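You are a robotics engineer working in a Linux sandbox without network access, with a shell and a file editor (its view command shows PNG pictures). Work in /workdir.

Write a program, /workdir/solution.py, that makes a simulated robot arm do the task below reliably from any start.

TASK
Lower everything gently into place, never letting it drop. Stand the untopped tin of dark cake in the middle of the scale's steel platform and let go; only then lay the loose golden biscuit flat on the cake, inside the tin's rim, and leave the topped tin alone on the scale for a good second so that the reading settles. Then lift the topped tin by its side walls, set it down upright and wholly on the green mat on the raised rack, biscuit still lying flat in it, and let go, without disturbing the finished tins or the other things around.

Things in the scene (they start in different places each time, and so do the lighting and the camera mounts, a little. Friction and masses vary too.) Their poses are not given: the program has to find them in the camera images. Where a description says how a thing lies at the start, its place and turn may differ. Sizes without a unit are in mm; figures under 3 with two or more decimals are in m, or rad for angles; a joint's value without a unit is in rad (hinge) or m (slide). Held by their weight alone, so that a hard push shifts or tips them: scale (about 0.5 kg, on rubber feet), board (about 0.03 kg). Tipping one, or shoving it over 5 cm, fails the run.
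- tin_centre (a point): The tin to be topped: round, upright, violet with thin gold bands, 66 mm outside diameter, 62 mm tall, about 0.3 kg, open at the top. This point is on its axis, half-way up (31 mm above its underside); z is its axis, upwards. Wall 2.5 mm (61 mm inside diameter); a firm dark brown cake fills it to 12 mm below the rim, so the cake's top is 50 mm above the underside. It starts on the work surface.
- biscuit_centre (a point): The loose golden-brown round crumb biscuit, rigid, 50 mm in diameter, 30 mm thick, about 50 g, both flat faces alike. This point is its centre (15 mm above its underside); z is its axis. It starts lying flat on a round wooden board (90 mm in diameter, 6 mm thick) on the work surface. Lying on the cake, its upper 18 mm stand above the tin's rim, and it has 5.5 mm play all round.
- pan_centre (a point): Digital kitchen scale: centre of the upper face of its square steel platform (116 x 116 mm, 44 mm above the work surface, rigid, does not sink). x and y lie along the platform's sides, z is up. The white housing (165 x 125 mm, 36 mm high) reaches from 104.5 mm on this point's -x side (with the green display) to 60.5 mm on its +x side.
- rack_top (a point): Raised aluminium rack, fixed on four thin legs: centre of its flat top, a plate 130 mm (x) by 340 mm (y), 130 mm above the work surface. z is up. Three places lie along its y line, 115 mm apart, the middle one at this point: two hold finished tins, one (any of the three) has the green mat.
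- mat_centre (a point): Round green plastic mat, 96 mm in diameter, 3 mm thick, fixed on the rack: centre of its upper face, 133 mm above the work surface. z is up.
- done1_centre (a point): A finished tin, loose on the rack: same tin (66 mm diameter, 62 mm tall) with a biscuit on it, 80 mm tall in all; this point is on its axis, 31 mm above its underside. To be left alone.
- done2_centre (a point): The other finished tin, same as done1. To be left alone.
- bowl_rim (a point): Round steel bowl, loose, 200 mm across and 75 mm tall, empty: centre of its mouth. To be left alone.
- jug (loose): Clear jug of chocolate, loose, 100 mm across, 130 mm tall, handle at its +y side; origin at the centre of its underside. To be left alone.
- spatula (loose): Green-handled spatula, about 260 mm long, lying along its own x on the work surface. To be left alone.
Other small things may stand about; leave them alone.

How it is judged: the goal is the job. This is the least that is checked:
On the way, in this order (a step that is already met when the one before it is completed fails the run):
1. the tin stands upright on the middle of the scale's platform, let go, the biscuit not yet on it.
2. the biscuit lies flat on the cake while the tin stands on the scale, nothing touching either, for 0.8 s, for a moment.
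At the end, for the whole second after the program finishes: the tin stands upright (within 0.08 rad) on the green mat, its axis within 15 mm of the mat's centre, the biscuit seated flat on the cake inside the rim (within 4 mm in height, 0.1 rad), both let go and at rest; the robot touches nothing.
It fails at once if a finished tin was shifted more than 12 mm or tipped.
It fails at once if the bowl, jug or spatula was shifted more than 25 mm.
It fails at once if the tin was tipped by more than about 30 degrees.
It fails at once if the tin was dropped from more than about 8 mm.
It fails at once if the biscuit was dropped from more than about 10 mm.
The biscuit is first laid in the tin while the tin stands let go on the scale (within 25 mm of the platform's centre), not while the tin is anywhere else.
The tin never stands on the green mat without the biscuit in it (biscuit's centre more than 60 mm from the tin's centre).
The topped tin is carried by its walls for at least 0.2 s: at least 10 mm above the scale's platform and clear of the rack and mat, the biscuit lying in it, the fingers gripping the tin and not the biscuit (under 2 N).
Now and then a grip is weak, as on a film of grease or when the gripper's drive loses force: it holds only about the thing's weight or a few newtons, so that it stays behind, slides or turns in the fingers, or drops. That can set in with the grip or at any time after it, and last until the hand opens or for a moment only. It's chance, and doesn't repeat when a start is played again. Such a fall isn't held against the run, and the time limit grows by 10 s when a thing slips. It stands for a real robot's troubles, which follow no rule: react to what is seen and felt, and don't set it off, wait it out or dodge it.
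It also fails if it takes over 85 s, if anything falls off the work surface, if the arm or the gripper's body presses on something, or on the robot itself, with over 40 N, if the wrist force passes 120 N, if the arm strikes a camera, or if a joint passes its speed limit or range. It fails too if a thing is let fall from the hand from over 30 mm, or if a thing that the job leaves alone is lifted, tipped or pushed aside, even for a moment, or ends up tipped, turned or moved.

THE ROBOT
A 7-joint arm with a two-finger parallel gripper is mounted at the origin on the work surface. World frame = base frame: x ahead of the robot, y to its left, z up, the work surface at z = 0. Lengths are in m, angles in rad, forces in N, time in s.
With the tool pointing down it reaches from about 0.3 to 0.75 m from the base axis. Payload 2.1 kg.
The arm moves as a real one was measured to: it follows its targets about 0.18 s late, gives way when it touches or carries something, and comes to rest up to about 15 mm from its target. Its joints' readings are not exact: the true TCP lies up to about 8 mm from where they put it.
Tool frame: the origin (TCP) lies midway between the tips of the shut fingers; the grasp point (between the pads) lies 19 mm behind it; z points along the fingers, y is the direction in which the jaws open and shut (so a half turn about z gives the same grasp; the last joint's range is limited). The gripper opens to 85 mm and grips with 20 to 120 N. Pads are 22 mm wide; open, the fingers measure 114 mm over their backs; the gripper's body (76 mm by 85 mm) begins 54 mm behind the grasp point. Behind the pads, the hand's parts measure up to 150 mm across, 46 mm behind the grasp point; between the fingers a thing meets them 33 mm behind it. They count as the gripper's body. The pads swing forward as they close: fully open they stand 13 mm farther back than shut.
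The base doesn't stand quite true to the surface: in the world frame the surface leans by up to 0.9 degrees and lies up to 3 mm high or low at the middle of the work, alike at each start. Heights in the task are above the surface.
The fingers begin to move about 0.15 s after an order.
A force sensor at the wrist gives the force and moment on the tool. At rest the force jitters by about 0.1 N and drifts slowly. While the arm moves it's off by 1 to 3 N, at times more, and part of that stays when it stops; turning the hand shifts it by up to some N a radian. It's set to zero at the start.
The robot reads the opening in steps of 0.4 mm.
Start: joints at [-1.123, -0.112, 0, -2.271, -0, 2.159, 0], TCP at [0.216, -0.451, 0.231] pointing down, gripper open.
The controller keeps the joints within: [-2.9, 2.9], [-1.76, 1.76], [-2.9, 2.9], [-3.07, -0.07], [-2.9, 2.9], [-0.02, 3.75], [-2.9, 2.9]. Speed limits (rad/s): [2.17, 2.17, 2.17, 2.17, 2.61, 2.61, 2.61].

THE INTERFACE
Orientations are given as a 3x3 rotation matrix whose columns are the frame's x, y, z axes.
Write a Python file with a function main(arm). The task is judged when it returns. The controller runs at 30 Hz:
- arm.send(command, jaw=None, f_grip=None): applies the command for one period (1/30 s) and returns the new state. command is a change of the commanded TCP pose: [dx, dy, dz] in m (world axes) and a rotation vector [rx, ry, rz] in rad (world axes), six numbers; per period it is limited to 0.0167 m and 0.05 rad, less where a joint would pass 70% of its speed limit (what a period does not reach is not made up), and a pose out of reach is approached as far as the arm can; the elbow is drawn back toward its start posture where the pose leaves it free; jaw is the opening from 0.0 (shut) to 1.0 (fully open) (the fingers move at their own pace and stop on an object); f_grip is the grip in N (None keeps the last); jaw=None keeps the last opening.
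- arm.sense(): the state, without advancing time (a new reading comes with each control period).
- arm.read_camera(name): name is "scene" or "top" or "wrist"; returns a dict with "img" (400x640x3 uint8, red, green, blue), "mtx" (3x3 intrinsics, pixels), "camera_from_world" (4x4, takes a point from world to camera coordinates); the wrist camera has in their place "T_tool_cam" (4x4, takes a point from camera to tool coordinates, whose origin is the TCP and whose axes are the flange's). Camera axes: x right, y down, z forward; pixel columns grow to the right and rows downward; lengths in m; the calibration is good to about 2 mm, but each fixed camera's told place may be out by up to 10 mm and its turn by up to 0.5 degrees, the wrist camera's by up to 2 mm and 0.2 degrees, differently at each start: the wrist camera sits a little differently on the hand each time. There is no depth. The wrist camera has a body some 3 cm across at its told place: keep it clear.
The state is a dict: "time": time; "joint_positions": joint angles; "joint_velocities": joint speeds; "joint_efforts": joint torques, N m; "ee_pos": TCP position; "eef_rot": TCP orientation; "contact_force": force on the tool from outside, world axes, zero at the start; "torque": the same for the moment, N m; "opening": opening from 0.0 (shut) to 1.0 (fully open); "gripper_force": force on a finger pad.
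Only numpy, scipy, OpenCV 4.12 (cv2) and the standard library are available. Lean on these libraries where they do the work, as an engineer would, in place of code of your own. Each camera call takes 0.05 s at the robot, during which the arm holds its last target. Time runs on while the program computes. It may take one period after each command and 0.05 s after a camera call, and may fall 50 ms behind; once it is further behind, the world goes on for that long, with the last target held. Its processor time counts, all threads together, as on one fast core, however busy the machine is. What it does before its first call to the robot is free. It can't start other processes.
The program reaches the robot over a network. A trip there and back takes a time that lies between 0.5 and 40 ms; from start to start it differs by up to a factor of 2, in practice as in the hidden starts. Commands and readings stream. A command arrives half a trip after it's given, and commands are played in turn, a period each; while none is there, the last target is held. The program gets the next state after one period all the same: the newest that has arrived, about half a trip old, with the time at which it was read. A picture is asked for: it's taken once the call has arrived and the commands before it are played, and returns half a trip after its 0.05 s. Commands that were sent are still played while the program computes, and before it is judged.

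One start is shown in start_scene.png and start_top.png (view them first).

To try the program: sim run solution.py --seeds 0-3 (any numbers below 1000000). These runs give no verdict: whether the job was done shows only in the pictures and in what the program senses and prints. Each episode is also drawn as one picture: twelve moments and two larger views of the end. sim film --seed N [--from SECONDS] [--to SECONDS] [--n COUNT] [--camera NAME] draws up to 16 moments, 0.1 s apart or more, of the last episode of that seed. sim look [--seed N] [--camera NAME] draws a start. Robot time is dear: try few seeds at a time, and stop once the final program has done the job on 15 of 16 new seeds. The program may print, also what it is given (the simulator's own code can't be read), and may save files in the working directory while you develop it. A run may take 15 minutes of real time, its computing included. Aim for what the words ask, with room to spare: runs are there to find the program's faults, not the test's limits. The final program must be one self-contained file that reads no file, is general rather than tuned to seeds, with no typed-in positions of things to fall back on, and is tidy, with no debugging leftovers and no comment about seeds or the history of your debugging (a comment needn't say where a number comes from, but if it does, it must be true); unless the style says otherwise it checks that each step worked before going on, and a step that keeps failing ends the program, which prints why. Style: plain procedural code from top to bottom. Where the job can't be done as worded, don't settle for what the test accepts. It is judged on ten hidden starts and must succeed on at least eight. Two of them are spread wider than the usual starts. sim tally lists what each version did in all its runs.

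View /workdir/start_scene.png

View /workdir/start_top.png

```bash
cd /workdir; ls -la; sim --help; sim run --help; sim look --help; sim film --help; nproc; python3 -c "import cv2, scipy; print(cv2.__version__, scipy.__version__)"
```

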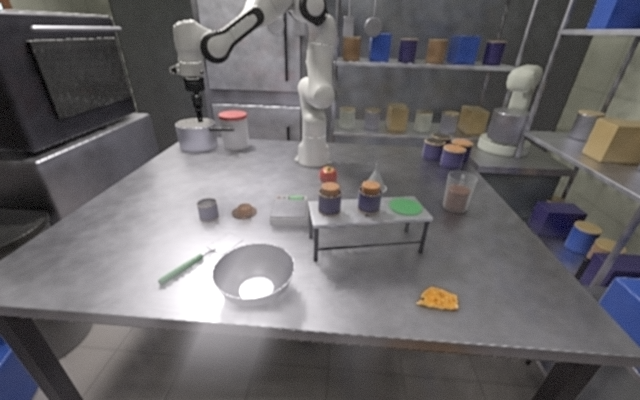

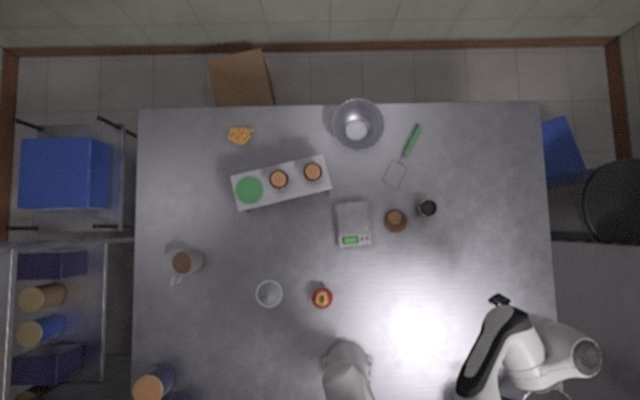

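```text
total 652
drwxr-xr-x  3 agent agent   4096 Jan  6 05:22 .
drwxr-xr-x 23 root  root    4096 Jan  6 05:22 ..
drwxr-xr-x  2 agent agent   4096 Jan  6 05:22 pics
-rw-r--r--  1 agent agent 342072 Jan  1  1970 start_scene.png
-rw-r--r--  1 agent agent 308238 Jan  1  1970 start_top.png
usage: sim [-h] {run,look,film,tally} ...

positional arguments:
  {run,look,film,tally}

options:
  -h, --help            show this help message and exit
usage: sim run [-h] [--seeds SEEDS] [--film] program

positional arguments:
  program

options:
  -h, --help     show this help message and exit
  --seeds SEEDS
  --film
usage: sim look [-h] [--seed SEED] [--camera CAMERA]

options:
  -h, --help       show this help message and exit
  --seed SEED
  --camera CAMERA
usage: sim film [-h] [--seed SEED] [--from START] [--to STOP] [--n N]
                [--camera CAMERA]

options:
  -h, --help       show this help message and exit
  --seed SEED
  --from START
  --to STOP
  --n N
  --camera CAMERA
4
4.12.0 1.16.1
```

```bash
cd /workdir; for s in 1 2 3; do sim look --seed $s --camera top; done; sim look --seed 1 --camera wrist; sim look --seed 1; ls -la . pics; sim tally
```

```text
picture: /workdir/pics/look_1.png
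picture: /workdir/pics/look_2.png
picture: /workdir/pics/look_3.png
picture: /workdir/pics/look_4.png
picture: /workdir/pics/look_5.png
.:
total 652
drwxr-xr-x  3 agent agent   4096 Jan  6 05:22 .
drwxr-xr-x 23 root  root    4096 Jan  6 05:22 ..
drwxr-xr-x  2 agent agent   4096 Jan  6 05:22 pics
-rw-r--r--  1 agent agent 342072 Jan  1  1970 start_scene.png
-rw-r--r--  1 agent agent 308238 Jan  1  1970 start_top.png

pics:
total 1544
drwxr-xr-x 2 agent agent   4096 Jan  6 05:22 .
drwxr-xr-x 3 agent agent   4096 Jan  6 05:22 ..
-rw-r--r-- 1 agent agent 306523 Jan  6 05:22 look_1.png
-rw-r--r-- 1 agent agent 306138 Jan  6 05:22 look_2.png
-rw-r--r-- 1 agent agent 307109 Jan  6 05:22 look_3.png
-rw-r--r-- 1 agent agent 298458 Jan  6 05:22 look_4.png
-rw-r--r-- 1 agent agent 349488 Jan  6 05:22 look_5.png
no runs yet
```

```bash
cd /workdir; for s in 4 5 6 7 8 9 10 11 12; do sim look --seed $s --camera top; done; python3 -c "
import cv2,numpy as np
ims=[cv2.imread(f'pics/look_{i}.png') for i in [1,2,3,6,7,8,9,10,11,12,13,14]]
print(ims[0].shape)
ims=[cv2.resize(i[80:380,120:560],None,fx=1.4,fy=1.4,interpolation=cv2.INTER_CUBIC) for i in ims]
cv2.imwrite('m.png',np.vstack([np.hstack(ims[k:k+3]) for k in range(0,12,3)]))"
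```

View /workdir/m.png

View /workdir/pics/look_4.png

```text
picture: /workdir/pics/look_6.png
picture: /workdir/pics/look_7.png
picture: /workdir/pics/look_8.png
picture: /workdir/pics/look_9.png
picture: /workdir/pics/look_10.png
picture: /workdir/pics/look_11.png
picture: /workdir/pics/look_12.png
picture: /workdir/pics/look_13.png
picture: /workdir/pics/look_14.png
(400, 640, 3)
```

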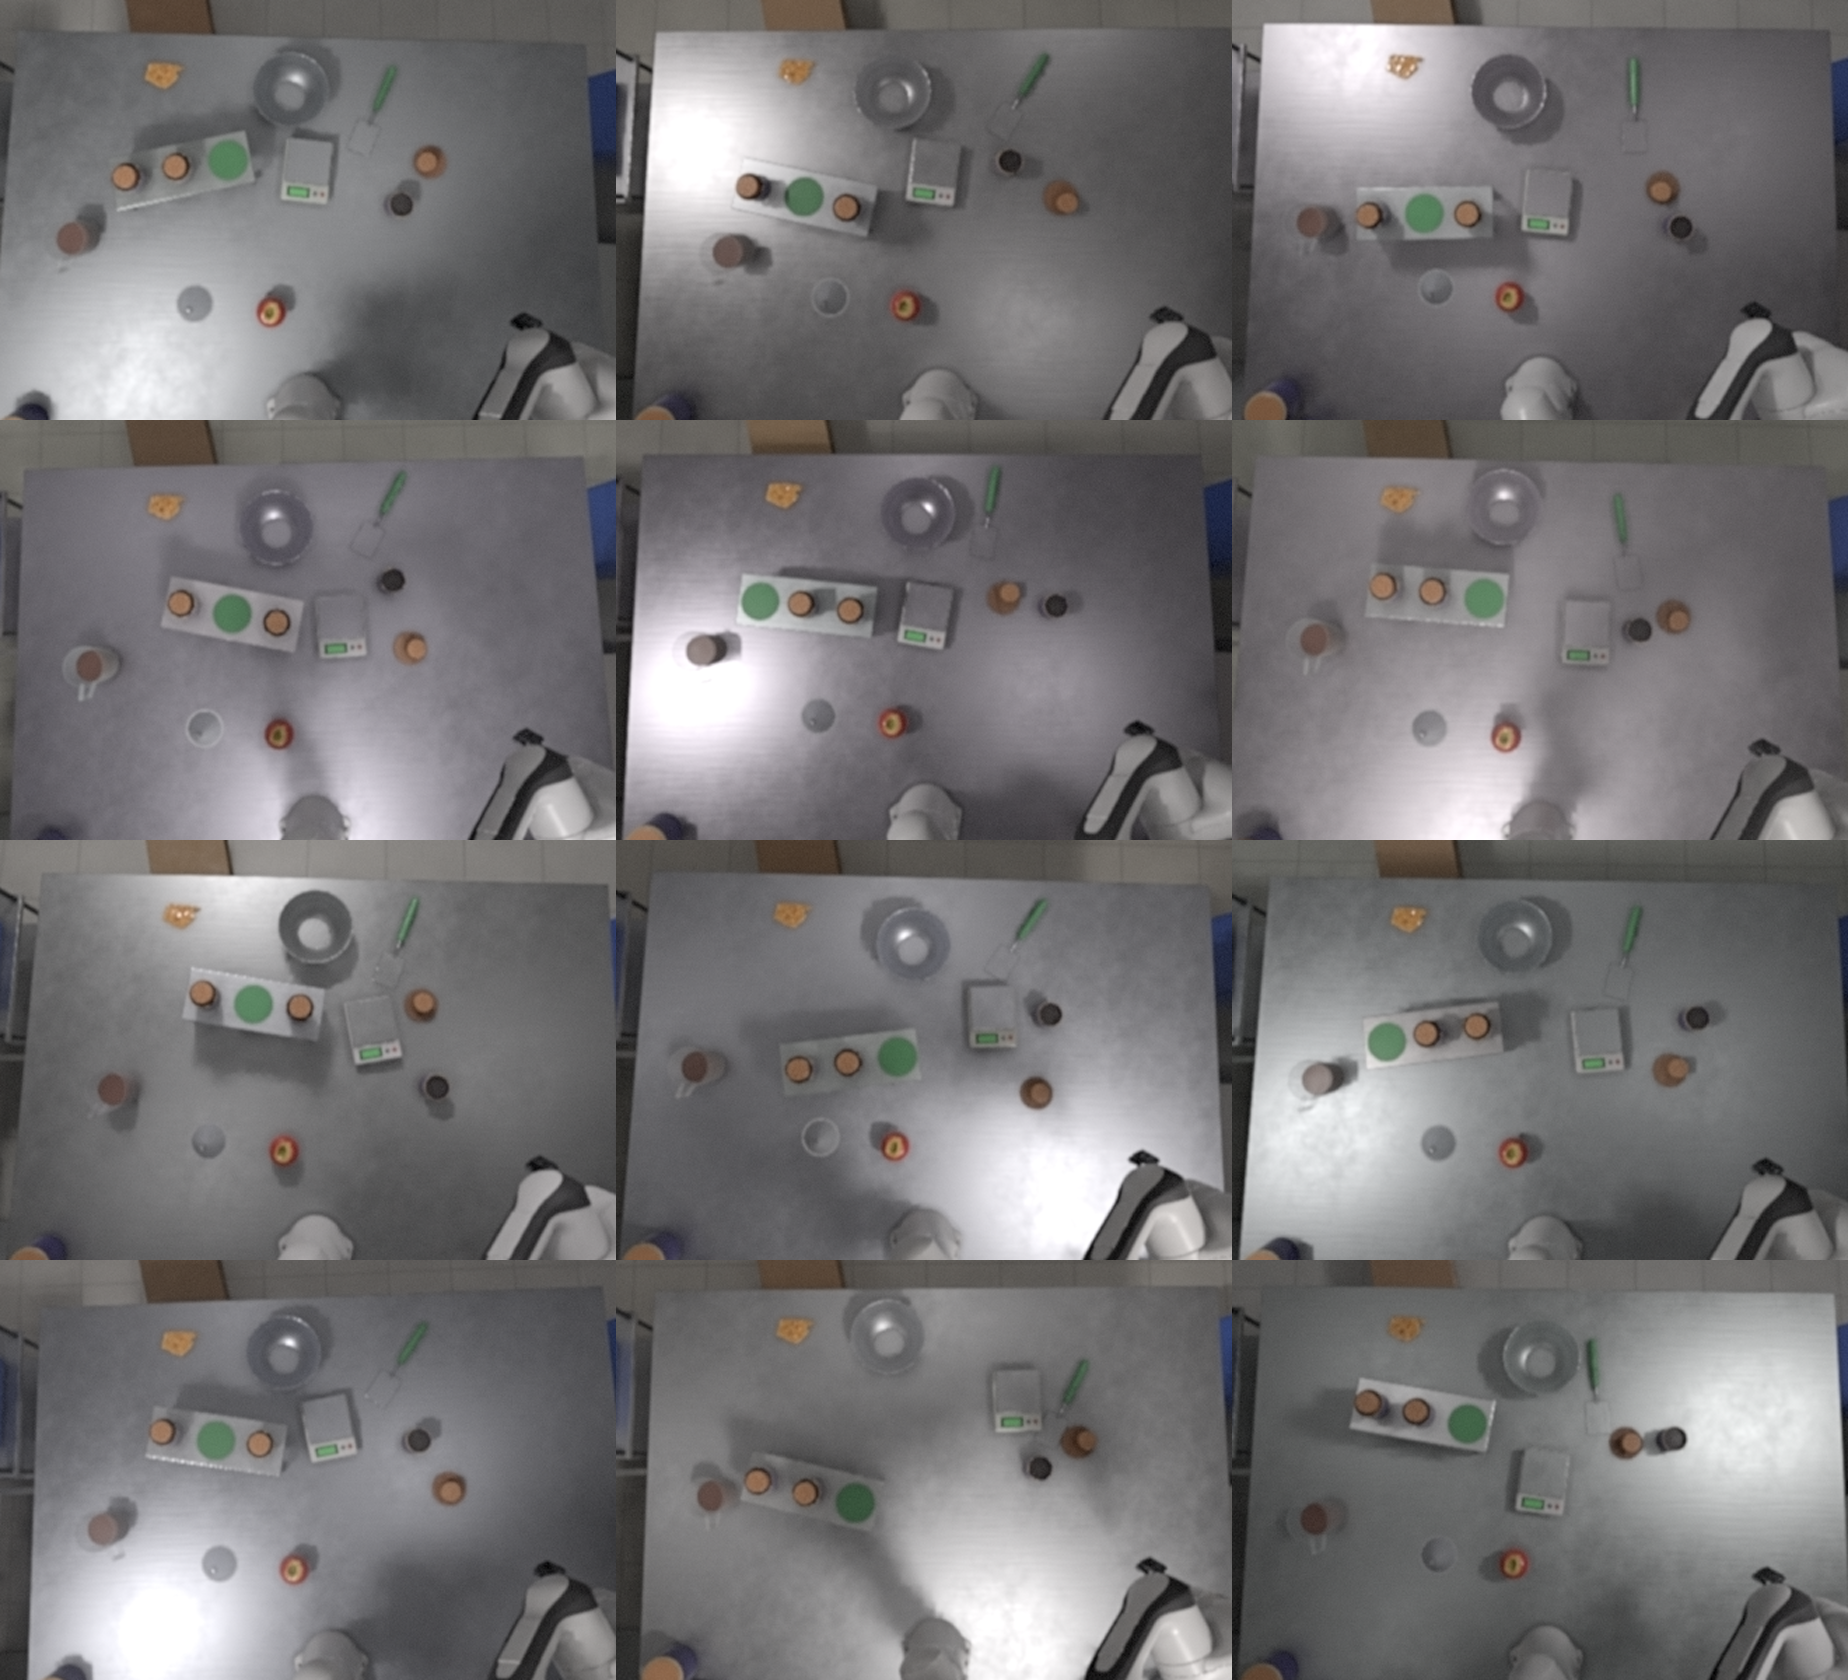

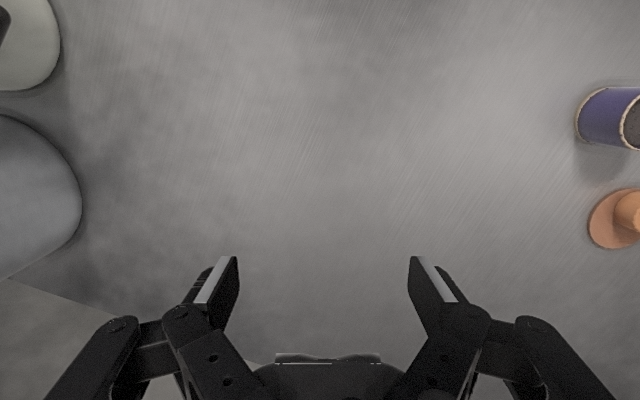

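```bash
cd /workdir; mkdir -p dev data; cat > dev/p0.py <<'E'
import numpy as np, pickle, time
def main(arm):
    np.set_printoptions(precision=4,suppress=True)
    s=arm.sense(); print(s)
    d={}
    for n in ['top','scene','wrist']:
        c=arm.read_camera(n); d[n]=c
        print(n,{k:v for k,v in c.items() if k!='img'}, arm.sense()['time'])
    pickle.dump(d,open('data/p0_%d.pk'%int(time.time()*1000),'wb'))
E
sim run dev/p0.py --seeds 1; ls data pics
```

```text
seed 1: ran (1.46 s)
  peaks (forces smoothed over 0.04 s; joint_speed as a share of its limit): {'wrist_N': 0.11, 'joint_speed': 0.0}
  printed:
    {'time': 0.0, 'joint_positions': array([-1.123 , -0.1127,  0.    , -2.2701,  0.    ,  2.1591, -0.    ]), 'joint_velocities': array([-0.0031, -0.0002,  0.004 ,  0.003 ,  0.0024,  0.0033,  0.0016]), 'joint_efforts': array([ -0.3431, -25.698 ,  -0.3825,  22.3984,   0.6266,   2.4435,
             0.1965]), 'ee_pos': array([ 0.2167, -0.451 ,  0.2322]), 'eef_rot': array([[ 0.433 , -0.9014,  0.0007],
           [-0.9014, -0.433 , -0.0015],
           [ 0.0017,  0.    , -1.    ]]), 'contact_force': array([0., 0., 0.]), 'torque': array([ 0.0043, -0.0099,  0.0029]), 'gripper_force': 0.0, 'opening': 0.9976580796252926}
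    top {'mtx': array([[331.0414,   0.    , 323.4555],
           [  0.    , 331.0414, 197.9542],
           [  0.    ,   0.    ,   1.    ]]), 'camera_from_world': array([[ 0.0144, -0.9999,  0.0085,  0.0577],
           [-0.9934, -0.0152, -0.1139,  0.6045],
           [ 0.1141, -0.0068, -0.9935,  1.1833],
           [ 0.    ,  0.    ,  0.    ,  1.    ]])} 0.05
    scene {'mtx': array([[305.6928,   0.    , 319.383 ],
           [  0.    , 305.6928, 199.9267],
           [  0.    ,   0.    ,   1.    ]]), 'camera_from_world': array([[-0.0718,  0.9974, -0.0013, -0.0189],
           [ 0.5406,  0.0378, -0.8405, -0.2539],
           [-0.8382, -0.061 , -0.5419,  1.5111],
           [ 0.    ,  0.    ,  0.    ,  1.    ]])} 0.1
    wrist {'mtx': array([[296.0905,   0.    , 317.2437],
           [  0.    , 296.0905, 196.6481],
           [  0.    ,   0.    ,   1.    ]]), 'T_tool_cam': array([[ 0.0003,  0.9473,  0.3203, -0.0832],
           [-1.    ,  0.0001,  0.0004,  0.0036],
           [ 0.0004, -0.3203,  0.9473, -0.1415],
           [ 0.    ,  0.    ,  0.    ,  1.    ]])} 0.1583
1 run
data:
p0_1799213020156.pk

pics:
look_1.png
look_10.png
look_11.png
look_12.png
look_13.png
look_14.png
look_2.png
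look_3.png
look_4.png
look_5.png
look_6.png
look_7.png
look_8.png
look_9.png
```

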